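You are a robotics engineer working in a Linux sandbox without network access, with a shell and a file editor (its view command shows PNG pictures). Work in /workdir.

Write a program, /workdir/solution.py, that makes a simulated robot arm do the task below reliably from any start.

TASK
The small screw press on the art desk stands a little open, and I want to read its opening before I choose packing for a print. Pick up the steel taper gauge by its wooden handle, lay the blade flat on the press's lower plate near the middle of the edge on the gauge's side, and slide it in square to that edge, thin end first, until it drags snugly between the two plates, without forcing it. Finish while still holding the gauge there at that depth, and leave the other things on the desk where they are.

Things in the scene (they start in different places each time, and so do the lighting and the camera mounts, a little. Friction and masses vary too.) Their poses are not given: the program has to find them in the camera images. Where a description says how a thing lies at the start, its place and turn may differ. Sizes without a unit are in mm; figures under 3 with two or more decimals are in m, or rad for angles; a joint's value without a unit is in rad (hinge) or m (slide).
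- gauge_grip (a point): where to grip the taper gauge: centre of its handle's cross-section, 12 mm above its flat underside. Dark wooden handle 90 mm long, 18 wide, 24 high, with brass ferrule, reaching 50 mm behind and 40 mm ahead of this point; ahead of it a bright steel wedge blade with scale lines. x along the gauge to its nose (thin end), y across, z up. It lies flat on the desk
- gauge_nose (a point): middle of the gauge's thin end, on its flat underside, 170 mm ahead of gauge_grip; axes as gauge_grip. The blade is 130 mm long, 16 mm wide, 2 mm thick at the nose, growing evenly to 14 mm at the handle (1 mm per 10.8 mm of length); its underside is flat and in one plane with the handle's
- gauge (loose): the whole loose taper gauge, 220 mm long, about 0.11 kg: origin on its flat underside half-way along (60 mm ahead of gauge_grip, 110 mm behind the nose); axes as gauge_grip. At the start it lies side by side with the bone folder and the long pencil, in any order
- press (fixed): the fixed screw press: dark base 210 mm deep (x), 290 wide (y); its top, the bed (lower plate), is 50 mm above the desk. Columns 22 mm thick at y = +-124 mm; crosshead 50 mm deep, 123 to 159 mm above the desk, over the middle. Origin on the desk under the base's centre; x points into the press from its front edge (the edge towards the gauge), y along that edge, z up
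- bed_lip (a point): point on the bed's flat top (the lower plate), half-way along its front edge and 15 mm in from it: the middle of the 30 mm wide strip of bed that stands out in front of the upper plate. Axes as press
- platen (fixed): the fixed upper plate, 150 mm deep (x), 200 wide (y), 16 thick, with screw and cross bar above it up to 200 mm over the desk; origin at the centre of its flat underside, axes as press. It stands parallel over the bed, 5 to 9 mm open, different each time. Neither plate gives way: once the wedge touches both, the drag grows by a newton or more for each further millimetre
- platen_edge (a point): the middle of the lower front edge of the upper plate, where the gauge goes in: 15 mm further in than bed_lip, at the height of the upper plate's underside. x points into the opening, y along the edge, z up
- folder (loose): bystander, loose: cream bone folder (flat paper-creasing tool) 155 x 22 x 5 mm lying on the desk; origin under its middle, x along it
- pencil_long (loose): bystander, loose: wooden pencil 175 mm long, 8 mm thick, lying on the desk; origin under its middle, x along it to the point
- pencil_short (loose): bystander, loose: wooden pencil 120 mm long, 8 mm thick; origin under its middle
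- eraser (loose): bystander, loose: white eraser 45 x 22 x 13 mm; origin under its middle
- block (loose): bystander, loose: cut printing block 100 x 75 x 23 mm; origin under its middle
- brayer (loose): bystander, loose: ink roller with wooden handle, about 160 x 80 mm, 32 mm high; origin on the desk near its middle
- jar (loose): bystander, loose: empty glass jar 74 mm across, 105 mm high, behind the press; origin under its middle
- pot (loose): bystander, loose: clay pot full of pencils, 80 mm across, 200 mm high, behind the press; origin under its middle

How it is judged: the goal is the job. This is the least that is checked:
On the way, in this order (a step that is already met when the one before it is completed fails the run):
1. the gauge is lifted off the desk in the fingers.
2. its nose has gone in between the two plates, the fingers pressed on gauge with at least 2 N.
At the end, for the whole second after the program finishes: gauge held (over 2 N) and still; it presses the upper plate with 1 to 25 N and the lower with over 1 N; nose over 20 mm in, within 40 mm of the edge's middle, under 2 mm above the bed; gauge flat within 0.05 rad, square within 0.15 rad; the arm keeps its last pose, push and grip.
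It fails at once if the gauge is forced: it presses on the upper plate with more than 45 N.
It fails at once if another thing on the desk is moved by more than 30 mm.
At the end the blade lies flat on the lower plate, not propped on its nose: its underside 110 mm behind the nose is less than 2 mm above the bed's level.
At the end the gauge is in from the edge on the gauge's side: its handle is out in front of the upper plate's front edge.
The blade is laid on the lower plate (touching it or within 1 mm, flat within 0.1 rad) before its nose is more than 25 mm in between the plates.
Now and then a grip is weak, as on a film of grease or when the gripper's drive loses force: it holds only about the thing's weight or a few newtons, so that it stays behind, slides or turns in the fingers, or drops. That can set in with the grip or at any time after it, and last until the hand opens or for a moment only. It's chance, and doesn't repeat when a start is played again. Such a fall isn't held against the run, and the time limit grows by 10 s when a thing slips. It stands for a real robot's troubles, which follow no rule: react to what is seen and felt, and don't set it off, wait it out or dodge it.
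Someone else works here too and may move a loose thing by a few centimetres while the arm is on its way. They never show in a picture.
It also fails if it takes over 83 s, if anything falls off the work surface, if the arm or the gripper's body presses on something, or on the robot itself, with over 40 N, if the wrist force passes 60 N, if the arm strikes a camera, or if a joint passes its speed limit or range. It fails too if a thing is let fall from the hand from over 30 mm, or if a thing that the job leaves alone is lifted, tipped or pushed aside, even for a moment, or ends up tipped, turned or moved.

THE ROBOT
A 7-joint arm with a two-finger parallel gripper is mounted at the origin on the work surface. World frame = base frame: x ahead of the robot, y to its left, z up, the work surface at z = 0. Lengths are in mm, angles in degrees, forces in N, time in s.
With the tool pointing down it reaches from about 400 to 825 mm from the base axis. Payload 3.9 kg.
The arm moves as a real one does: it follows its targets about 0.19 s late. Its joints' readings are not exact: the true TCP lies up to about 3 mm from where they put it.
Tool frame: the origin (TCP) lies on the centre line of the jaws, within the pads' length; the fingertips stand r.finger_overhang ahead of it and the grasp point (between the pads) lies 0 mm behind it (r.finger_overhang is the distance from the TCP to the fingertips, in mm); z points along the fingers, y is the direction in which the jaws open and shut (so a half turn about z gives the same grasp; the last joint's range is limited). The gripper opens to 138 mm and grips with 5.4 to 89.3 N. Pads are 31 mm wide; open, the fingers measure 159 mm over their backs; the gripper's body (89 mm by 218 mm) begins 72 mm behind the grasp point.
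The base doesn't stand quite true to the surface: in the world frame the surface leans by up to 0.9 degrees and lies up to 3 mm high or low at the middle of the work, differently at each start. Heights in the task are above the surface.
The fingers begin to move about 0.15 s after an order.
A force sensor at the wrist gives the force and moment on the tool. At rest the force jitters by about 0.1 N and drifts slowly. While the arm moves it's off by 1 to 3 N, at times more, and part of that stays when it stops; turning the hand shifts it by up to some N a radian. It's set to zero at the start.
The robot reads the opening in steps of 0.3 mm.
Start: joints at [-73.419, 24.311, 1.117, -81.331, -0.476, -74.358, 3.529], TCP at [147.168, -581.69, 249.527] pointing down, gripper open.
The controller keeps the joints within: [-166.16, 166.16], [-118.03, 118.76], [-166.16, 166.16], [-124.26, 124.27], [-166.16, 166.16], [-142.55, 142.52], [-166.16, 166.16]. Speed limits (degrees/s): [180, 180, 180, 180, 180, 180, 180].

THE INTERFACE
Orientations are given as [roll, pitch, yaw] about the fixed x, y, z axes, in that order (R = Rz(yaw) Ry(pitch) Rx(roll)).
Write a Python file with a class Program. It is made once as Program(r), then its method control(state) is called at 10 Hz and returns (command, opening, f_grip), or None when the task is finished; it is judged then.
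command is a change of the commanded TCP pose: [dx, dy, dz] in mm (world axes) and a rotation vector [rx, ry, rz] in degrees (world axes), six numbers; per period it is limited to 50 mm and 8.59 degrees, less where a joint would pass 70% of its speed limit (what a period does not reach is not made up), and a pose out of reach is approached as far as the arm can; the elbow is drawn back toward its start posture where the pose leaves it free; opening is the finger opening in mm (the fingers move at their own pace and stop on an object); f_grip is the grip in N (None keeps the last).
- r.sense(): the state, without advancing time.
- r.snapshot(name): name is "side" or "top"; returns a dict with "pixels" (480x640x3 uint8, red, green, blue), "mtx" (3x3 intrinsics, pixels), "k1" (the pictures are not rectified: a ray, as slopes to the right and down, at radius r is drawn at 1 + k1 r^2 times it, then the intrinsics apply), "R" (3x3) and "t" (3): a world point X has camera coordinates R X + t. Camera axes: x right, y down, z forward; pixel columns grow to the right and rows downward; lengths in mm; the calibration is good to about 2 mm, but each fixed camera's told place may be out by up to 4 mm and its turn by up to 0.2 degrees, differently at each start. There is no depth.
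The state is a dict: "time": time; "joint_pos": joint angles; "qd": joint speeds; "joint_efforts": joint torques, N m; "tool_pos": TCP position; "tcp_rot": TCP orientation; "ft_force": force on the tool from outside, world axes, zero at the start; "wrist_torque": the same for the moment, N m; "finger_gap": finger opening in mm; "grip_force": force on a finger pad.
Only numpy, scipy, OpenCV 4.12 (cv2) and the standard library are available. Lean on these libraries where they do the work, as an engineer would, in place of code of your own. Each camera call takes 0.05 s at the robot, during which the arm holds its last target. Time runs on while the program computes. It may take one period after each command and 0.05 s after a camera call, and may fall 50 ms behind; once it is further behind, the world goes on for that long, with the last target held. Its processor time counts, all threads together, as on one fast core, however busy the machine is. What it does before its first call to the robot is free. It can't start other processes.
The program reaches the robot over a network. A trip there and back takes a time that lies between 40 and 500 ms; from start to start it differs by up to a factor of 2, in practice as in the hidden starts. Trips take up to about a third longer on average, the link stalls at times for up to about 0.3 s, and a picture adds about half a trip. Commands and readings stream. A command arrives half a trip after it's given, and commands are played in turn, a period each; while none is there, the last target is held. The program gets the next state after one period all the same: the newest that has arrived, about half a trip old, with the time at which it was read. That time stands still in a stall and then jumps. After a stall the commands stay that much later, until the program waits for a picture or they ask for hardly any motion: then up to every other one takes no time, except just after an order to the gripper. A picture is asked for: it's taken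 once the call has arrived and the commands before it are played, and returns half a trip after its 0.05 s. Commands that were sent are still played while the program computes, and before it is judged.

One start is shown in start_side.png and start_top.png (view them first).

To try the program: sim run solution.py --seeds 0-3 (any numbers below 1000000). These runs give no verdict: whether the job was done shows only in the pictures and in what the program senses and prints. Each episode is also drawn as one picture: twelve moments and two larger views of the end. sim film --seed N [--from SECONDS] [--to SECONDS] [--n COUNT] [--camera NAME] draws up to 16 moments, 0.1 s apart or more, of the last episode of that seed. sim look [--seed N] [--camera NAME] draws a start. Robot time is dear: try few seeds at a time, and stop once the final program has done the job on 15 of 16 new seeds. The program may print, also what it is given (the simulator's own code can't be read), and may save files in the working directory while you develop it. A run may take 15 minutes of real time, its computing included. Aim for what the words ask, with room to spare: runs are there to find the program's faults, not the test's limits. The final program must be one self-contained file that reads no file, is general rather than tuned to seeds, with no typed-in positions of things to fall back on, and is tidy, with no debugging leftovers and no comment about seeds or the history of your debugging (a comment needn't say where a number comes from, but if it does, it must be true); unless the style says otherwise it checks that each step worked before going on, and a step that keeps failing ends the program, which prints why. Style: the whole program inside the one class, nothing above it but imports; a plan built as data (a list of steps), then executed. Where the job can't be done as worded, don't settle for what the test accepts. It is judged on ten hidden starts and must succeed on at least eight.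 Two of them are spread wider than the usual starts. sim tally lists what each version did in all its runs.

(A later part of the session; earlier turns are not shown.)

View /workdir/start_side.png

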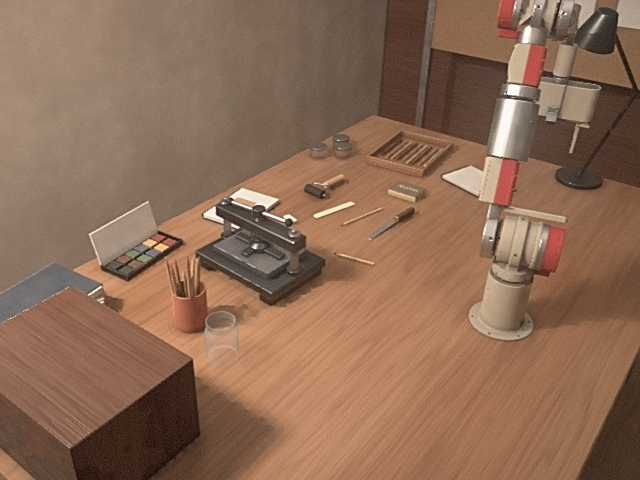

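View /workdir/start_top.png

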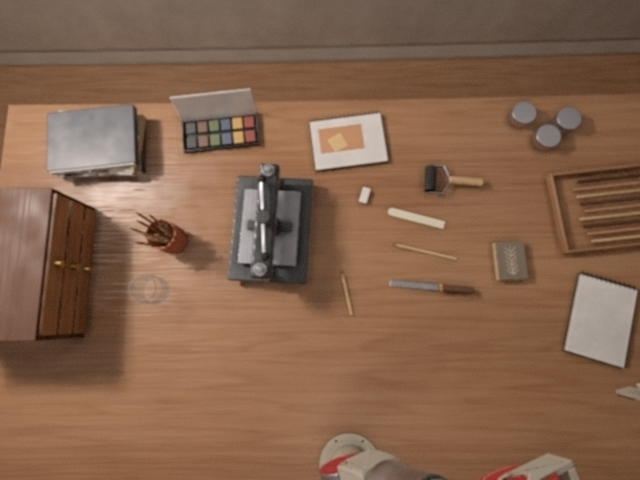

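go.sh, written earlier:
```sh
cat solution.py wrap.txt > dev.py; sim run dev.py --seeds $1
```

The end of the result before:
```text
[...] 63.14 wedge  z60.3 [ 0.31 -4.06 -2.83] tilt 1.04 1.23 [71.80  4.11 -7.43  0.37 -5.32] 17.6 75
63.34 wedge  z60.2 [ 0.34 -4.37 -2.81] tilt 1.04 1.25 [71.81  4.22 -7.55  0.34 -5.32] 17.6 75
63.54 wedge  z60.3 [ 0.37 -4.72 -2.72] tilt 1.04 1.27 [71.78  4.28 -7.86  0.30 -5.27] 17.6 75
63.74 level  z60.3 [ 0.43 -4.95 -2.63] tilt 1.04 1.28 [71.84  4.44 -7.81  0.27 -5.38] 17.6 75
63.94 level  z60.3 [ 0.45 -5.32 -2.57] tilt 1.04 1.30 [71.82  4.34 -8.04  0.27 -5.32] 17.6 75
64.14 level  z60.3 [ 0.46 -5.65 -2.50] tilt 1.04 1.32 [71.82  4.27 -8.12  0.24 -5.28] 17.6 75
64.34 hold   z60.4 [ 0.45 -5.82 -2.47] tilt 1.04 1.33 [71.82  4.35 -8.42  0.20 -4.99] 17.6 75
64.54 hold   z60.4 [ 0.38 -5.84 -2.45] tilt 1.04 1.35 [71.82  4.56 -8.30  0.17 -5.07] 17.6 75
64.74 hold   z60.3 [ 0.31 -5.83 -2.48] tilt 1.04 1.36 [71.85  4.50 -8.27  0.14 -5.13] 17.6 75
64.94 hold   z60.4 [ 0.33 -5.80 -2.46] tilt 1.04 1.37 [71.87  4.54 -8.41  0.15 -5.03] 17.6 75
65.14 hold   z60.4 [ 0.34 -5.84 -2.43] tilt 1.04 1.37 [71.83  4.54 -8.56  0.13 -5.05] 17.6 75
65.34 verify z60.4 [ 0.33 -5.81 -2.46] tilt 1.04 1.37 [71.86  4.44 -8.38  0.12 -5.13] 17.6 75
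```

```bash
cd /workdir; python3 - <<'E'
import pickle,numpy as np
np.set_printoptions(precision=2,suppress=True,linewidth=200,floatmode='fixed')
for n,a,b in(('562_200',22,54),('463_268',33,52)):
  log,_=pickle.load(open(f'log/{n}.pkl','rb'))
  L=[l for l in log if a<l['time']<b]; q0=L[0]['joint_pos'];e0=L[0]['joint_efforts'];print(q0)
  for l in L[::5]: print(f"{l['time']:.1f} {l['tag']:5s} zt{l['target'][2]:.1f} dz{l['tool_pos'][2]-l['target'][2]:5.1f} Fz{l['load'][2]:5.1f}",l['joint_pos']-q0,(l['joint_efforts']-e0)[[0,1,2,3,4,5]].round(1))
E
python3 -c "import matplotlib" 
```

```text
[  1.24  39.02 -12.15 -84.13   9.24 -57.92  63.96]
22.0 lay   zt83.0 dz  0.1 Fz  0.0 [0.00 0.00 0.00 0.00 0.00 0.00 0.00] [0.00 0.00 0.00 0.00 0.00 0.00]
22.5 lay   zt83.0 dz  0.1 Fz -0.2 [ 0.53 -0.94  1.46 -1.46 -1.76  0.97  2.60] [ 4.80  0.50  0.30 -0.00 -0.00 -0.10]
23.0 lay   zt83.0 dz  0.2 Fz -0.5 [ 4.09 -2.36  2.38 -4.05 -4.01  2.59  7.37] [ 4.10  2.00  0.30 -0.00 -0.10 -0.00]
23.5 lay   zt83.0 dz  0.0 Fz -0.2 [ 3.45 -2.83  3.79 -4.67 -5.33  3.00  8.88] [ 0.20  2.00  0.50 -0.10 -0.20 -0.10]
24.0 lay   zt80.3 dz  2.8 Fz -0.0 [ 2.58 -3.11  5.11 -4.94 -6.30  3.09  9.65] [ 0.10  2.10  0.60 -0.10 -0.10 -0.00]
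24.5 lay   zt75.8 dz  4.6 Fz -0.2 [ 1.89 -3.17  6.21 -5.31 -7.08  3.51 10.28] [ 0.10  5.00  0.80 -0.10 -0.20 -0.00]
25.0 lay   zt72.4 dz  4.8 Fz  0.2 [ 1.30 -3.17  7.13 -5.71 -7.72  4.07 10.80] [ 0.10 17.70  0.80 -0.20 -0.10 -0.10]
25.5 lay   zt70.2 dz  3.3 Fz -0.4 [ 0.81 -3.05  7.88 -6.02 -8.26  4.48 11.24] [ 0.20 27.80  1.00 -0.20 -0.10 -0.00]
26.0 lay   zt67.9 dz  2.2 Fz  0.2 [ 0.41 -2.91  8.50 -6.25 -8.71  4.77 11.61] [ 0.10 27.90  1.10 -0.30 -0.10 -0.10]
26.5 lay   zt65.7 dz  2.2 Fz -0.3 [ 0.08 -2.85  9.02 -6.46 -9.09  5.05 11.91] [ 0.10 27.80  1.10 -0.40 -0.10  0.00]
27.0 lay   zt63.4 dz  2.2 Fz  0.2 [-0.20 -2.78  9.44 -6.65 -9.40  5.33 12.17] [ 0.10 27.80  1.10 -0.30 -0.10 -0.00]
27.5 lay   zt62.5 dz  1.3 Fz  2.6 [-0.43 -2.71  9.80 -6.79 -9.63  5.58 12.26] [ 0.30 29.10  1.20 -1.10 -0.30  0.20]
28.0 lay   zt62.5 dz -2.2 Fz  0.1 [-2.14 -2.58 10.97 -6.83 -8.85  5.05 11.37] [ 0.30 27.70  1.20 11.10  1.70 -1.30]
28.5 lay   zt61.9 dz -0.3 Fz  0.1 [-2.30 -2.58 11.29 -6.53 -8.77  4.93 11.25] [ 4.20 21.90  1.30 12.10  1.20 -1.40]
29.0 lay   zt60.9 dz  0.6 Fz -0.4 [-2.28 -2.58 11.47 -6.52 -8.89  4.93 11.35] [ 1.30 17.30  1.40 10.80 -0.00 -0.30]
29.5 lay   zt59.9 dz  1.5 Fz -0.2 [-2.43 -2.58 11.62 -6.52 -9.06  5.12 11.46] [ 0.10 16.40  1.40  6.20  0.10 -0.10]
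30.0 lay   zt58.9 dz  2.4 Fz -0.1 [-2.54 -2.58 11.75 -6.52 -9.15  5.25 11.54] [ 0.20 19.50  1.40 -1.20 -0.10 -0.00]
30.5 lay   zt57.9 dz  2.1 Fz  0.1 [-2.61 -2.58 11.85 -6.75 -9.23  5.37 11.60] [ 0.10 26.90  1.40 -0.50 -0.00 -0.00]
31.0 enter zt57.8 dz  1.0 Fz  5.8 [-2.70 -2.50 11.94 -6.78 -9.22  5.46 11.56] [ 1.10 30.30  1.40 -1.80 -0.70  0.30]
31.5 enter zt57.9 dz  0.3 Fz  9.6 [-2.63 -2.52 11.96 -6.94 -9.36  5.60 11.83] [ 5.90 25.30  1.80 -3.00 -0.20  0.20]
32.0 enter zt58.0 dz -1.1 Fz 11.2 [-2.22 -2.52 11.95 -7.16 -9.36  5.71 12.45] [ 5.90 19.40  2.40 -3.40 -0.40  0.20]
32.5 enter zt58.1 dz -2.4 Fz 11.2 [-1.80 -2.53 11.95 -7.39 -9.41  5.83 13.11] [ 6.20 13.60  2.70 -3.50 -0.20  0.00]
33.0 enter zt58.3 dz -3.4 Fz 11.8 [-1.35 -2.56 11.95 -7.62 -9.44  5.94 13.58] [ 6.20 10.10  2.70 -3.70 -0.10  0.00]
33.5 enter zt58.4 dz -3.3 Fz 11.9 [-0.91 -2.70 11.95 -7.84 -9.45  6.03 14.03] [ 6.30 10.60  2.90 -3.80 -0.10  0.00]
34.0 enter zt58.5 dz -3.1 Fz 11.8 [-0.45 -2.83 11.95 -8.05 -9.45  6.12 14.49] [ 6.30 10.80  2.70 -3.90 -0.10  0.10]
34.5 enter zt58.6 dz -3.1 Fz 12.5 [-0.14 -2.91 11.95 -8.19 -9.45  6.18 14.79] [ 6.30 10.90  2.70 -4.00  0.00  0.00]
35.0 enter zt58.8 dz -3.1 Fz 12.1 [ 0.10 -2.98 11.95 -8.29 -9.45  6.22 15.02] [ 6.40 11.00  2.60 -4.00  0.00 -0.00]
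35.5 wedge zt58.9 dz -3.1 Fz 12.3 [ 0.33 -3.04 11.95 -8.39 -9.46  6.26 15.25] [ 6.30 11.00  2.50 -4.00  0.10 -0.00]
36.0 wedge zt59.0 dz -3.1 Fz 12.4 [ 0.55 -3.10 11.95 -8.47 -9.46  6.29 15.45] [ 6.30 11.00  2.30 -3.90  0.10 -0.00]
36.5 wedge zt59.1 dz -3.0 Fz 12.1 [ 0.75 -3.16 11.89 -8.56 -9.51  6.33 15.65] [ 6.30 11.20  2.20 -3.90  0.50 -0.10]
37.0 wedge zt59.3 dz -3.1 Fz 12.2 [ 0.94 -3.20 11.95 -8.63 -9.51  6.33 15.83] [ 6.30 11.20  2.00 -4.00  0.50  0.10]
37.5 wedge zt59.4 dz -3.1 Fz 11.9 [ 1.14 -3.26 11.95 -8.70 -9.51  6.37 16.01] [ 6.30 11.10  1.90 -3.90  0.50 -0.00]
38.0 wedge zt59.5 dz -3.1 Fz 11.9 [ 1.34 -3.30 11.94 -8.78 -9.51  6.39 16.20] [ 6.30 11.10  1.70 -3.90  0.60 -0.00]
38.5 wedge zt59.6 dz -3.1 Fz 11.9 [ 1.55 -3.35 11.94 -8.85 -9.51  6.42 16.39] [ 6.30 11.10  1.40 -3.90  0.70 -0.00]
39.0 wedge zt59.8 dz -3.1 Fz 12.0 [ 1.76 -3.40 11.94 -8.93 -9.51  6.44 16.58] [ 6.20 11.20  1.20 -3.90  0.70 -0.10]
39.5 wedge zt59.9 dz -3.2 Fz 12.1 [ 1.97 -3.45 11.95 -9.00 -9.52  6.47 16.78] [ 6.20 11.20  1.00 -3.90  0.80 -0.10]
40.0 wedge zt60.0 dz -3.1 Fz 11.6 [ 2.20 -3.50 11.94 -9.08 -9.52  6.49 16.99] [ 6.20 11.10  0.70 -3.90  0.80 -0.10]
40.5 wedge zt60.1 dz -3.2 Fz 11.6 [ 2.42 -3.55 11.94 -9.15 -9.52  6.52 17.19] [ 6.20 11.20  0.50 -3.90  0.90 -0.00]
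41.0 wedge zt60.3 dz -3.2 Fz 12.0 [ 2.64 -3.60 11.94 -9.23 -9.52  6.54 17.40] [ 6.20 11.20  0.20 -3.90  0.90 -0.10]
41.5 wedge zt60.4 dz -3.2 Fz 12.3 [ 2.87 -3.65 11.94 -9.30 -9.52  6.56 17.61] [ 6.20 11.20 -0.00 -3.90  1.00 -0.00]
42.0 wedge zt60.5 dz -3.2 Fz 12.0 [ 3.09 -3.69 11.94 -9.37 -9.52  6.59 17.81] [ 6.30 11.20 -0.20 -3.90  1.10 -0.10]
42.5 wedge zt60.6 dz -3.2 Fz 11.9 [ 3.31 -3.74 11.94 -9.44 -9.53  6.61 18.02] [ 6.20 11.20 -0.50 -3.90  1.10 -0.00]
43.0 wedge zt60.8 dz -3.2 Fz 11.6 [ 3.54 -3.79 11.94 -9.51 -9.53  6.63 18.23] [ 6.20 11.20 -0.70 -3.90  1.30 -0.10]
43.5 wedge zt60.9 dz -3.3 Fz 11.3 [ 3.76 -3.83 11.94 -9.58 -9.53  6.65 18.43] [ 6.20 11.20 -1.00 -3.80  1.30 -0.10]
44.0 wedge zt61.0 dz -3.3 Fz 11.6 [ 3.99 -3.88 11.94 -9.64 -9.53  6.67 18.64] [ 6.10 11.20 -1.20 -3.80  1.40 -0.10]
44.5 wedge zt61.1 dz -3.3 Fz 11.4 [ 4.20 -3.91 11.94 -9.70 -9.53  6.69 18.84] [ 6.20 11.20 -1.40 -3.70  1.40 -0.10]
45.0 wedge zt61.3 dz -3.3 Fz 10.9 [ 4.40 -3.95 11.92 -9.76 -9.54  6.71 19.03] [ 6.40 11.20 -1.70 -3.70  1.50 -0.10]
45.5 wedge zt61.4 dz -3.3 Fz 10.6 [ 4.59 -3.98 11.77 -9.81 -9.54  6.77 19.21] [ 6.30 10.90 -1.90 -3.70  1.60 -0.10]
46.0 wedge zt61.5 dz -3.3 Fz 10.4 [ 4.77 -4.01 11.64 -9.87 -9.54  6.83 19.37] [ 6.40 10.60 -2.10 -3.60  1.60 -0.10]
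46.5 wedge zt61.6 dz -3.3 Fz 10.1 [ 4.93 -4.04 11.55 -9.91 -9.55  6.87 19.52] [ 6.30 10.40 -2.40 -3.60  1.70  0.10]
47.0 wedge zt61.8 dz -3.3 Fz  9.8 [ 5.10 -4.06 11.41 -9.96 -9.55  6.93 19.66] [ 6.40 10.20 -2.60 -3.40  1.70 -0.10]
47.5 wedge zt61.9 dz -3.3 Fz  9.7 [  5.26  -4.08  11.32 -10.00  -9.58   6.97  19.83] [ 6.40 10.00 -2.80 -3.40  1.70 -0.20]
48.0 wedge zt62.0 dz -3.2 Fz  9.6 [  5.42  -4.11  11.29 -10.04  -9.72   7.00  19.98] [ 6.40  9.90 -2.90 -3.30  1.80 -0.10]
48.5 wedge zt62.1 dz -3.1 Fz  9.6 [  5.57  -4.14  11.29 -10.08  -9.90   7.02  20.12] [ 6.40  9.90 -3.10 -3.30  1.80  0.00]
49.0 wedge zt62.3 dz -3.1 Fz  9.5 [  5.70  -4.17  11.28 -10.12  -9.99   7.05  20.26] [ 7.10  9.70 -3.30 -3.30  1.80  0.00]
49.5 level zt62.4 dz -3.2 Fz  8.9 [  5.81  -4.18  11.22 -10.15 -10.00   7.08  20.35] [ 7.30  9.60 -2.40 -3.20  1.90 -0.00]
50.0 level zt62.8 dz -3.5 Fz  8.9 [  5.88  -4.20  11.21 -10.17 -10.01   7.09  20.42] [ 7.80  9.40 -2.90 -3.10  1.70 -0.00]
50.5 level zt63.3 dz -3.8 Fz  8.4 [  6.08  -4.21  11.09 -10.20 -10.07   7.13  20.55] [ 7.40  8.90 -2.30 -2.90  1.30 -0.00]
51.0 level zt63.7 dz -4.0 Fz  7.9 [  6.29  -4.23  11.00 -10.22 -10.19   7.15  20.75] [ 7.20  8.40 -2.50 -2.70  1.20 -0.00]
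51.5 level zt64.1 dz -4.2 Fz  6.8 [  6.51  -4.25  10.91 -10.25 -10.33   7.15  21.00] [ 7.10  8.00 -2.70 -2.60  1.20 -0.00]
52.0 level zt64.5 dz -4.2 Fz -1.0 [  6.81  -4.33  10.83 -10.37 -10.46   7.19  21.32] [ 7.80  3.40  1.10 -1.30  3.30 -1.70]
52.5 hold  zt64.5 dz -4.1 Fz -2.8 [  6.93  -4.37  10.79 -10.44 -10.52   7.20  21.53] [11.00  1.60 -0.30 -0.90  2.50 -1.80]
53.0 hold  zt64.5 dz -4.1 Fz -2.7 [  6.93  -4.37  10.79 -10.45 -10.52   7.20  21.54] [10.80  1.60 -0.30 -1.00  2.30 -1.70]
53.5 ease_out zt64.5 dz -4.1 Fz -2.6 [  6.93  -4.37  10.79 -10.45 -10.52   7.20  21.54] [10.70  1.50 -0.20 -1.10  2.30 -1.60]
[  11.57   23.78   -4.48 -113.17   -0.34  -43.21   95.21]
33.1 lay   zt65.5 dz  3.0 Fz  0.3 [0.00 0.00 0.00 0.00 0.00 0.00 0.00] [0.00 0.00 0.00 0.00 0.00 0.00]
33.6 lay   zt63.3 dz  3.0 Fz -0.1 [ 0.11  0.24 -0.15 -0.09  0.12  0.32 -0.10] [ 0.10  0.00 -0.10 -0.10 -0.10  0.10]
34.1 lay   zt61.0 dz  3.0 Fz -0.3 [ 0.21  0.47 -0.28 -0.18  0.22  0.63 -0.19] [-0.10 -0.20 -0.10 -0.10 -0.00  0.10]
34.6 lay   zt60.1 dz  2.1 Fz  4.3 [ 0.27  0.66 -0.40 -0.22  0.34  0.95 -0.55] [ 0.10  1.40 -0.00 -1.10 -0.10 -0.00]
35.1 lay   zt60.1 dz -0.9 Fz -0.1 [-1.53  0.75  0.35 -0.32  2.15  1.06 -2.58] [-4.10 -8.30  6.80  0.20 -0.00 -0.70]
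35.6 lay   zt59.5 dz -0.7 Fz  0.4 [-2.10  0.75  0.60 -0.32  2.66  0.99 -3.25] [ -0.10 -22.50   6.30   4.10   0.10  -1.30]
36.1 lay   zt58.5 dz  1.1 Fz  0.1 [-1.77  0.65  0.60 -0.32  2.74  0.97 -3.34] [ -0.00 -21.70   2.00   7.90   0.00  -0.50]
36.6 lay   zt57.5 dz  2.2 Fz  0.3 [-1.71  0.65  0.42 -0.32  2.81  1.14 -3.41] [ -0.10 -12.70   0.00  10.60   0.00   0.00]
37.1 lay   zt56.5 dz  2.8 Fz  0.3 [-1.66  0.71  0.32 -0.31  2.87  1.30 -3.47] [ 0.00 -0.30 -0.00 11.90  0.10  0.00]
37.6 enter zt55.7 dz  1.7 Fz  2.2 [-1.61  0.95  0.25 -0.30  2.94  1.44 -3.64] [ 0.10  0.40  0.10 11.60  0.00  0.10]
38.1 enter zt55.8 dz  1.0 Fz  5.6 [-1.50  1.04  0.17 -0.29  2.98  1.46 -3.50] [ 0.70  1.70  0.70  9.50 -0.00  0.10]
38.6 enter zt56.0 dz  0.8 Fz  6.7 [-0.88  1.05  0.17 -0.28  2.98  1.66 -2.90] [ 0.70  2.00  1.00  7.50  0.10 -0.50]
39.1 enter zt56.1 dz  0.6 Fz  7.4 [-0.26  1.06  0.17 -0.27  3.01  1.55 -2.29] [ 0.80  2.40  1.00  6.30 -0.10 -1.30]
39.6 enter zt56.2 dz  0.5 Fz  7.6 [ 0.34  1.05  0.17 -0.27  3.01  1.48 -1.71] [ 0.90  3.20  0.60  6.10 -0.10 -1.30]
40.1 enter zt56.3 dz  0.3 Fz  8.9 [ 0.95  1.07  0.11 -0.27  3.01  1.45 -1.12] [ 1.20  3.00  1.30  7.40 -0.20 -1.20]
40.6 enter zt56.5 dz  0.2 Fz  9.9 [ 1.53  1.08  0.09 -0.26  3.00  1.42 -0.52] [ 1.20  3.40  1.40  8.40 -0.10 -1.30]
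41.1 enter zt56.6 dz  0.1 Fz 10.9 [ 2.11  1.08  0.08 -0.25  3.00  1.38  0.07] [ 1.20  3.80  1.40  9.30 -0.20 -1.30]
41.6 wedge zt56.7 dz  0.1 Fz 10.2 [ 2.46  1.09  0.08 -0.20  3.00  1.34  0.37] [ 1.20  3.60  1.00  8.90 -0.10 -1.30]
42.1 wedge zt56.8 dz  0.1 Fz  9.8 [ 2.76  1.11  0.08 -0.16  3.00  1.33  0.67] [ 1.20  3.40  0.70  8.80 -0.10 -1.20]
42.6 wedge zt57.0 dz -0.0 Fz  9.7 [ 3.03  1.12  0.08 -0.14  3.00  1.29  0.92] [ 1.20  3.30  0.50  8.90 -0.00 -1.30]
43.1 wedge zt57.1 dz -0.0 Fz  9.0 [ 3.29  1.12  0.02 -0.11  3.00  1.25  1.16] [ 1.10  3.20  1.40  9.00 -0.00 -1.30]
43.6 wedge zt57.2 dz -0.1 Fz  9.5 [ 3.57  1.13  0.02 -0.07  3.00  1.22  1.43] [ 1.10  3.10  1.30  9.10 -0.00 -1.30]
44.1 wedge zt57.3 dz -0.1 Fz  8.9 [ 3.85  1.14  0.02 -0.04  3.00  1.19  1.70] [ 1.10  3.00  1.30  9.10 -0.00 -1.30]
44.6 wedge zt57.5 dz -0.2 Fz  8.6 [ 4.11  1.16  0.02 -0.01  3.00  1.16  1.97] [ 1.00  2.90  1.20  9.30  0.10 -1.30]
45.1 wedge zt57.6 dz -0.3 Fz  8.3 [4.38 1.17 0.02 0.03 2.99 1.13 2.24] [ 1.00  2.70  1.30  9.30  0.00 -1.30]
45.6 wedge zt57.7 dz -0.1 Fz  5.7 [4.66 1.19 0.02 0.11 3.00 1.08 2.50] [ 0.60  1.80  2.20 10.20  0.20 -1.20]
46.1 wedge zt57.8 dz  0.0 Fz  1.7 [4.93 1.21 0.03 0.21 3.04 1.07 2.80] [ 0.20 -0.70  3.90 11.30  0.00 -1.30]
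46.6 wedge zt57.8 dz  0.3 Fz -0.0 [5.20 1.22 0.03 0.27 3.04 1.03 3.06] [ 0.00 -3.30  5.50 11.80 -0.10 -1.20]
47.1 wedge zt57.7 dz  0.6 Fz  0.3 [5.46 1.22 0.04 0.32 3.04 1.02 3.35] [ 0.00 -3.90  7.10 11.80 -0.30 -1.20]
47.6 wedge zt57.6 dz  0.9 Fz -0.1 [5.73 1.22 0.10 0.36 3.04 1.01 3.62] [ 0.00 -1.80  6.80 11.80 -0.50 -1.30]
48.1 wedge zt57.4 dz  0.7 Fz -0.1 [5.97 1.27 0.10 0.40 3.04 1.01 3.88] [ 0.10 -0.50  6.70 11.90 -0.60 -1.30]
48.6 wedge zt57.3 dz  0.7 Fz  0.1 [6.24 1.31 0.10 0.46 3.04 0.99 4.14] [ 0.00 -0.50  7.00 11.60 -0.90 -1.20]
49.1 wedge zt57.3 dz  0.7 Fz  1.1 [6.50 1.34 0.10 0.47 3.04 0.99 4.42] [ 0.20 -0.20  7.60 12.30 -1.20 -1.10]
49.6 wedge zt57.3 dz  0.6 Fz  1.4 [6.79 1.38 0.15 0.54 3.03 0.99 4.72] [ 0.30 -0.10  6.50 11.50 -1.50 -1.10]
50.1 wedge zt57.3 dz  0.6 Fz  2.4 [7.02 1.40 0.13 0.58 2.95 0.96 5.02] [ 1.50  0.20  6.00 11.40 -1.00 -1.20]
50.6 level zt57.4 dz  0.7 Fz  2.2 [7.23 1.43 0.06 0.61 2.75 0.91 5.30] [ 2.20  0.10  6.90 11.70  0.50 -0.90]
51.1 level zt57.1 dz  0.9 Fz  1.1 [ 7.31  1.44 -0.09  0.62  2.96  0.92  5.16] [ 1.70 -0.60  8.50 12.10  0.60 -0.90]
51.6 hold  zt56.9 dz  1.0 Fz  1.8 [ 7.25  1.44 -0.03  0.62  3.07  0.89  5.21] [-1.80 -1.20  9.80 11.60  1.30 -0.30]
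Traceback (most recent call last):
  File "<string>", line 1, in <module>
    import matplotlib
ModuleNotFoundError: No module named 'matplotlib'
```

```bash
cd /workdir; python3 - <<'E'
import pickle,numpy as np
for n in('562_200','463_268','583_278'):
  log,_=pickle.load(open(f'log/{n}.pkl','rb'))
  L=[l for l in log if l['tag']=='lay'][:22]
  print(n,' '.join('%.1f'%(l['tool_pos'][2]-l['target'][2]) for l in L))
s=open('solution.py').read()
def rep(a,b):
    global s
    assert s.count(a)==1,a
    s=s.replace(a,b)
def block(a,b,new):
    global s
    i=s.index(a); j=s.index(b,i); s=s[:i]+new+s[j:]
rep('''    PERIOD = 0.1
    TRIES = 3
''','''    class Lost(Fault):
        """The gauge is not where it was thought to be, and has to be looked for again."""

    PERIOD, TIME_LIMIT = 0.1, 83.0
    TRIES = 4
''')
rep("GRIP_FORCE = 75.0","GRIP_FORCE = 80.0")
rep("    GAUGE_WEIGHT = 1.1\n","    GAUGE_WEIGHT = 1.1\n")
rep("BED_LOAD = 1.5 ","BED_LOAD = 1.2 ")
rep("    LANDING_TILT = 2.0    # nose down, so that the blade is laid without the hand having to rise\n","    PROBE_TILT = 2.0      # nose down, so that it is the nose that feels for the bed\n")
rep("        self.drag_onset, self.levelled = None, False\n","        self.first_probe = self.flat_pose = self.drag_onset = self.clear_depth = None\n")
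block("    def build_plan","    def require",'''    def build_plan(self):
        """The steps in order, each with what to do if it fails and the step to go on from."""
        put_back = [self.set_down, self.release]
        return [
            self.Step("survey", self.survey, [], "survey"),
            self.Step("hover", self.hover, [self.stand_aside], "survey"),
            self.Step("confirm", self.confirm_gauge, [self.stand_aside], "survey"),
            self.Step("straddle", self.straddle, [self.stand_aside], "survey"),
            self.Step("feel desk", self.feel_desk, [self.stand_aside], "survey"),
            self.Step("grasp", self.grasp, [self.release], "grasp"),
            self.Step("lift", self.lift, put_back, "feel desk"),
            self.Step("carry", self.carry, put_back, "feel desk"),
            self.Step("sight", self.sight_nose, put_back, "feel desk"),
            self.Step("feel bed", self.feel_bed, [self.withdraw] + put_back, "feel desk"),
            self.Step("lay", self.lay_blade, [self.withdraw], "sight"),
            self.Step("wedge", self.wedge, [self.regrip, self.withdraw], "sight"),
            self.Step("hold", self.hold, [self.regrip], "wedge"),
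            self.Step("verify", self.verify_snug, [self.withdraw], "sight"),
        ]

    def execute(self, plan):
        names = [step.name for step in plan]
        failures = Counter()
        index = 0
        while index < len(plan):
            step = plan[index]
            try:
                yield from step.action()
                index += 1
                continue
            except self.Fault as fault:
                failures[step.name] += 1
                print(f"{self.state['time']:.1f} s, {step.name}: {fault}")
                if isinstance(fault, self.Lost):
                    step = step._replace(recovery=[self.release, self.stand_aside], resume="survey")
            try:
                self.require(failures[step.name] < self.TRIES, f"it failed {self.TRIES} times")
                for action in step.recovery:
                    yield from action()
            except self.Fault as fault:
                print(f"Giving up on step '{step.name}': {fault}")
                return
            index = names.index(step.resume)
        opening = self.NOSE_THICKNESS + self.TAPER * self.depth()
        print(f"The gauge is snug, {self.depth():.0f} mm in: roughly {opening:.1f} mm open.")

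''')
rep('''    def require(self, condition, complaint):
        if not condition:
            raise self.Fault(complaint)''','''    def require(self, condition, complaint, kind=Fault):
        if not condition:
            raise kind(complaint)''')
rep('''        self.gauge_confirmed = (before is not None and self.grip_height is None
                                and np.linalg.norm(self.gauge[:2] - before[:2]) < 4)
        self.grip_height = None
''','''        self.seen_twice = before is not None and np.linalg.norm(self.gauge[:2] - before[:2]) < 4
''')
s=s.replace("gauge_confirmed","seen_twice")
block('    def descend(self):','    def lift(self):','''    def straddle(self):
        """Lowers the fingers on either side of the handle."""
        tips = self.r.finger_overhang
        self.zero = self.wrench(4)
        yield from self.move(self.at_height(tips + 34), speed=60)
        blocked = yield from self.creep(tips + 9, 15, lambda load: load[2] > 6)
        self.require(blocked is None, "a finger landed on something")

    def feel_desk(self):
        """Finds the desk's height with the fingertips."""
        tips = self.r.finger_overhang
        touch = yield from self.creep(tips - 14, 5, lambda load: load[2] > 3.5)
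        self.require(touch is not None, "the fingertips did not find the desk")
        self.require(touch - tips < 11, "a finger landed on something")
        self.desk_z = touch - tips
        yield from self.move(self.at_height(touch + 4))

    def grasp(self):
        closed = yield from self.close_fingers()
        self.grip_height = closed["tool_pos"][2] - self.desk_z
        self.grip_tilt = closed["tcp_rot"][1]
        self.first_probe = None

''')
block('    def lay_blade(self):','    # ------------------------------------------------------------------ recovery','''    def feel_bed(self):
        """Touches the bed's lip with the nose, to find the pose in which the blade lies flat."""
        expected = (self.desk_z + self.BED_HEIGHT + self.grip_height
                    + self.nose_reach * np.radians(self.PROBE_TILT))
        self.zero = self.wrench(4)
        over_lip = self.press_pose(-self.PLATEN_EDGE - 14, self.PROBE_TILT)
        yield from self.move(over_lip, speed=70)
        yield from self.settle()
        self.require(self.drag() < 3, "the nose ran into the press")
        offset = self.state["tool_pos"][2] - self.target[2]
        self.zero = self.wrench(2)
        touch = yield from self.creep(expected + 7, 9, lambda load: self.pitch_moment(load) < -0.16)
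        if touch is None:
            touch = yield from self.creep(expected - 14, 4, lambda load: self.pitch_moment(load) < -0.08)
        self.require(touch is not None, "the nose did not find the bed")
        self.require(touch - expected < 15, "the nose landed too high")
        self.zero = np.mean(list(self.wrenches)[-8:-2], axis=0)
        pitch = self.PROBE_TILT + self.estimate_pitch(touch - expected)
        height = touch - offset - self.nose_reach * np.radians(pitch)
        self.flat_pose = np.r_[over_lip[:2], height, over_lip[3], over_lip[4] - self.facing * pitch]

    def lay_blade(self):
        """Lays the blade on the lip and slides its nose in between the plates.

        A joint that has to reverse sticks, and in contact the arm does not make that up, so the
        blade is laid down with the arm already under way.
        """
        run_up = self.flat_pose - np.r_[16 * self.inward, 0, 2.5 * self.facing]
        laid = self.flat_pose + np.r_[7 * self.inward, 0, 0]
        yield from self.move(np.r_[self.target[:4], run_up[4]])
        yield from self.move(run_up, speed=30)
        yield from self.wait(3)
        for share in np.linspace(0, 1, 25)[1:]:
            yield self.steer(run_up + share * (laid - run_up))
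        for _ in range(120):
            if self.depth() > self.clear_depth:
                return
            yield self.slide(10 if self.depth(self.target[:3]) < self.clear_depth else self.SLIDE_SPEED)
            self.check_gauge_present()
            self.require(self.net_drag(3) < 3, "the nose is caught at the opening")
        raise self.Fault("the nose does not advance")

    def wedge(self):
        """Slides on, the slower the more it drags, until the blade is snug."""
        self.drag_onset, snug_for = None, 0
        for _ in range(250):
            share = self.net_drag() / self.SNUG_DRAG
            snug_for = snug_for + 1 if share > 0.8 else 0
            if snug_for >= 5:
                return
            yield self.slide(0 if snug_for else self.SLIDE_SPEED * min(1 - share, 1))
            self.watch_for_slip()
        raise self.Fault("the drag does not build up")

    def hold(self):
        """Comes to rest, still gripping and pushing."""
        yield from self.wait(6)
        self.check_grip()
        self.require(self.drag(4) > self.SNUG_DRAG / 2, "the push has faded")

    def verify_snug(self):
        """Checks that the blade bears on both plates and is not forced against them."""
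        yield from self.wait(1)
        drag, lift, moment = self.net_drag(4), self.load(4)[2], self.edge_moment()
        lever = self.BED_EDGE - self.PLATEN_EDGE if moment > 0 else self.depth()
        squeeze = 1000 * abs(moment) / lever - lift
        self.require(drag < 2 * self.SNUG_DRAG, f"the drag is {drag:.1f} N")
        self.require(squeeze < 20 and -5 < lift < 9, "the blade pries at the plates")

''')
rep('''        self.nose_reach = self.NOSE - self.GRIP_AHEAD
''','''        self.nose_reach = self.NOSE - self.GRIP_AHEAD
''')
rep("self.drag_onset = self.clear_depth = None\n","self.drag_onset = None\n        self.clear_depth = self.SHALLOWEST - 15\n")
block('    def release(self):','    def stand_aside','''    def release(self):
        self.opening = 40.0
        yield from self.wait(7)

''')
block('    def set_down(self):','    # ------------------------------------------------------------------ hand and force','''    def set_down(self):
        """Lays the gauge on the nearest free patch of desk, letting it swivel flat."""
        self.gauge = self.nearest_free_pose()
        spot = self.gauge[:2] + self.GRIP_AHEAD * self.direction(self.gauge[2])[:2]
        yaw = self.target[3] + self.gauge[2] - self.heading()
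        yield from self.move(np.r_[spot, self.target[2], yaw, 0], speed=100)
        self.grip_force = self.GRIP_FORCE / 4
        level = self.desk_z + self.grip_height
        yield from self.move(self.at_height(level + 18), speed=60)
        yield from self.settle()
        self.zero = self.wrench(3)
        yield from self.creep(level - 10, 7, lambda load: load[2] > 4)

    def withdraw(self):
        """Draws the nose back off the bed and raises it."""
        self.require(self.state["time"] < self.TIME_LIMIT - 18, "there is no time to try again")
        goal = self.press_pose(-self.BED_EDGE - self.STAND_OFF)
        yield from self.move(np.r_[goal[:2], self.target[2:]], speed=70)
        yield from self.move(goal, speed=60)
        yield from self.settle()

    def regrip(self):
        """Takes a fresh grip on the handle while the plates hold the blade."""
        self.require(self.depth() > 20, "the plates would not hold the gauge")
        if self.drag_onset is None:
            wedged_at = (self.SHALLOWEST + self.DEEPEST) / 2
        else:
            wedged_at = self.drag_onset + 2
            self.clear_depth = max(self.clear_depth, self.drag_onset - 15)
        slid = self.depth() - wedged_at
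        self.opening = 32.0
        yield from self.wait(4)
        if slid > 4:
            goal = self.target - np.r_[(self.depth(self.target[:3]) - wedged_at) * self.inward, 0, 0]
            yield from self.move(goal, speed=40)
        yield from self.settle()
        self.zero = self.wrench(3) - np.r_[self.GAUGE_WEIGHT * self.UP, 0, 0, 0]
        yield from self.close_fingers()

''')
block('    def check_gauge_present','    def wrench(self','''    def check_gauge_present(self):
        self.require(self.state["finger_gap"] > self.HANDLE_WIDTH / 2, "the fingers are empty", self.Lost)

    def check_grip(self):
        gap, force = self.state["finger_gap"], self.state["grip_force"]
        self.check_gauge_present()
        self.require(abs(gap - self.HANDLE_WIDTH) < 3, f"the fingers are {gap:.1f} mm apart")
        self.require(force > self.GRIP_FORCE / 4, f"the grip is only {force:.1f} N")

''')
rep('''        self.check_grip()
        return closed
''','''        self.require(closed, "the fingers do not close on the handle", self.Lost)
        self.check_grip()
        return closed
''')
block('    def edge_moment(self):','    # ------------------------------------------------------------------ motion','''    def pitch_moment(self, load):
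        """The moment at the wrist that would dip the nose."""
        return load[3:] @ np.cross(self.UP, self.inward)

    def edge_moment(self):
        """The same moment, taken about the upper plate's edge."""
        load = self.load(4)
        height = self.SENSOR_ABOVE + self.grip_height - 3
        return self.pitch_moment(load) + ((self.nose_reach - self.depth()) * load[2]
                                          - height * self.drag(4)) / 1000

    def watch_for_slip(self):
        """A hand that goes on after the drag has set in is sliding along the handle."""
        self.check_gauge_present()
        if self.net_drag(4) < (0.4 if self.pitch_moment(self.load(4)) > 0.1 else 1.2):
            self.drag_onset = None
        elif self.drag_onset is None:
            self.drag_onset = self.depth()
        limit = self.DEEPEST + 14
        if self.drag_onset is not None:
            limit = min(limit, self.drag_onset + 14)
            if self.depth() > self.drag_onset + 4:
                self.check_grip()
        self.require(self.depth() < limit, "the handle slides in the fingers")

    def slide(self, speed):
        """One period along the bed, following its height at a gentle slope."""
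        slope = np.clip(0.025 * (self.load()[2] - self.BED_LOAD), -0.05, 0.05)
        advance = self.fresh * speed * self.PERIOD
        return self.steer(self.target + np.r_[advance * (self.inward + slope * self.UP), 0, 0])

    def estimate_pitch(self, early):
        """How far the nose points down, given how much too early it met the bed.

        What the desk's lean can explain counts only as far as the gauge has been turned on
        that lean. The rest, and any change since the first touch, is a turn in the fingers.
        """
        if self.first_probe is None:
            self.first_probe = early
        nose = self.state["tool_pos"] + self.nose_reach * self.inward
        travel = (nose - self.place(self.gauge, [(self.NOSE, 0, 0)])[0, 0])[:2]
        bound = np.radians(0.9) * np.linalg.norm(travel) + 1.5
        by_lean = np.clip(self.first_probe, -bound, bound)
        lean = by_lean * travel / (travel @ travel + 130.0 ** 2)
        turn = (self.inward - self.direction(self.gauge[2]))[:2]
        return np.degrees(lean @ turn + (early - by_lean) / self.nose_reach)

''')
rep('''"""The hand pose over a free patch of desk that moves the gauge, above all its nose, least."""''','''"""The flat pose on a free patch of desk that moves the gauge, above all its nose, least."""''')
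block("        best = poses[np.argmin(30","    # ------------------------------------------------------------------ pictures",'''        return poses[np.argmin(30 * lack + 2 * travel[:, -1] + travel[:, 0])]

''')
open('solution.py','w').write(s)
w=open('wrap.txt').read().replace("in('lay','enter',","in('lay','feel bed',").replace("l['tag']!='lay'","l['tag']!='feel bed'")
w=w.replace("X[:,2].max()),","X[:,2].max()),'first contact at depth',next((round(x[0]) for i,x in enumerate(X) if i>30 and X[i-2:i+1,2].mean()>.7),None),")
open('wrap.txt','w').write(w)
E
sh go.sh 1-3
```

```text
562_200 0.0 0.0 0.1 0.0 0.0 0.1 0.1 0.1 0.2 0.2 0.2 0.1 0.2 0.0 0.1 0.1 0.1 0.0 0.1 0.1 1.0 1.9
463_268 0.5 0.7 0.6 0.6 0.6 0.6 0.7 0.9 1.0 1.2 0.2 -0.2 -0.4 -0.4 -0.4 -0.2 0.1 0.3 0.5 0.5 0.5 0.5
583_278 0.3 0.3 0.3 0.3 0.2 0.3 0.3 0.3 0.2 0.2 0.2 0.2 0.2 0.2 0.3 0.4 0.4 1.3 2.1 3.0 3.9 4.7
seed 1: ran (48.02 s, 0.3 s of it while the program computed)
  peaks (forces smoothed over 0.04 s; joint_speed as a share of its limit): {'wrist_N': 11.62, 'joint_speed': 0.36}
  printed:
    The gauge is snug, 70 mm in: roughly 8.5 mm open.
    562_200 gauge [ 638. -115.  237.] press yaw 103 desk -0.8 gh 10.8
    survey@0.0 hover@0.7 confirm@8.3 trk(0.29,1.0) trk(0.94,0.0) straddle@9.1 feel desk@11.4 grasp@14.2 lift@14.9 top(0.57@0,lvl 0.57) side(0.88@-2,lvl 0.88) carry@17.1 sight@21.1 top(0.73@12,lvl 0.71) side(0.68@-6,lvl 0.67) reach 167.5 feel bed@21.9 early -1.7 pitch -0.43 lay@27.7 wedge@34.4 hold@45.8 verify@46.4
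    end depth,drag,Fz,M,lat [ 7.04e+01  4.03e+00  5.60e-01 -9.00e-02 -2.00e-02] max drag 5.0 Fz range -0.6 4.2 first contact at depth -7 tilt cmd 0.20 meas 0.36
seed 2: ran (51.92 s, 0.76 s of it while the program computed)
  peaks (forces smoothed over 0.04 s; joint_speed as a share of its limit): {'wrist_N': 11.87, 'joint_speed': 0.4}; upsets: ['gauge was moved 19 mm at 3.0 s']
  printed:
    7.5 s, confirm: the gauge is not seen where it was
    The gauge is snug, 44 mm in: roughly 6.1 mm open.
    583_278 gauge [ 551. -192.  251.] press yaw 78 desk -3.3 gh 10.9
    survey@0.0 hover@0.8 confirm@6.6 trk(0.39,19.0) trk(0.83,3.6) stand_aside@7.5 survey@10.1 hover@11.1 confirm@16.1 trk(0.26,2.2) trk(0.97,0.0) straddle@17.1 feel desk@19.4 grasp@22.8 lift@23.5 top(0.53@-8,lvl 0.51) side(0.45@0,lvl 0.45) carry@26.1 sight@31.5 top(0.73@-10,lvl 0.71) side(0.73@2,lvl 0.73) reach 166.5 feel bed@32.5 early 5.5 pitch 1.07 lay@36.2 wedge@43.0 hold@49.7 verify@50.3
    end depth,drag,Fz,M,lat [43.97  4.94  2.58 -0.22  1.61] max drag 5.0 Fz range -0.4 3.8 first contact at depth -5 tilt cmd -1.10 meas -0.78
seed 3: ran (52.53 s, 0.29 s of it while the program computed)
  peaks (forces smoothed over 0.04 s; joint_speed as a share of its limit): {'wrist_N': 12.6, 'joint_speed': 0.34}; upsets: ['gauge was moved 25 mm at 2.4 s']
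  printed:
    7.5 s, confirm: the gauge is not seen where it was
    The gauge is snug, 57 mm in: roughly 7.3 mm open.
    463_268 gauge [ 459. -268.   85.] press yaw 93 desk -4.7 gh 10.9
    survey@0.0 hover@0.9 confirm@6.6 trk(0.73,8.9) trk(0.94,4.0) stand_aside@7.5 survey@9.8 hover@10.8 confirm@15.3 trk(0.70,0.0) trk(0.95,0.0) straddle@16.3 feel desk@18.6 grasp@22.3 lift@23.0 top(0.90@6,lvl 0.90) side(0.66@-6,lvl 0.66) carry@25.6 sight@28.0 top(0.87@6,lvl 0.87) side(0.70@-2,lvl 0.70) reach 157.0 feel bed@29.0 early 1.1 pitch 0.00 lay@34.5 wedge@41.4 hold@50.3 verify@50.9
    end depth,drag,Fz,M,lat [57.36  4.72 -0.22 -0.21  0.07] max drag 5.7 Fz range -0.7 5.4 first contact at depth -7 tilt cmd -0.03 meas 0.15
seed 1 drawn, picture: /workdir/pics/film_23_1.png
seed 2 drawn, picture: /workdir/pics/film_23_2.png
seed 3 drawn, picture: /workdir/pics/film_23_3.png
3 run
```

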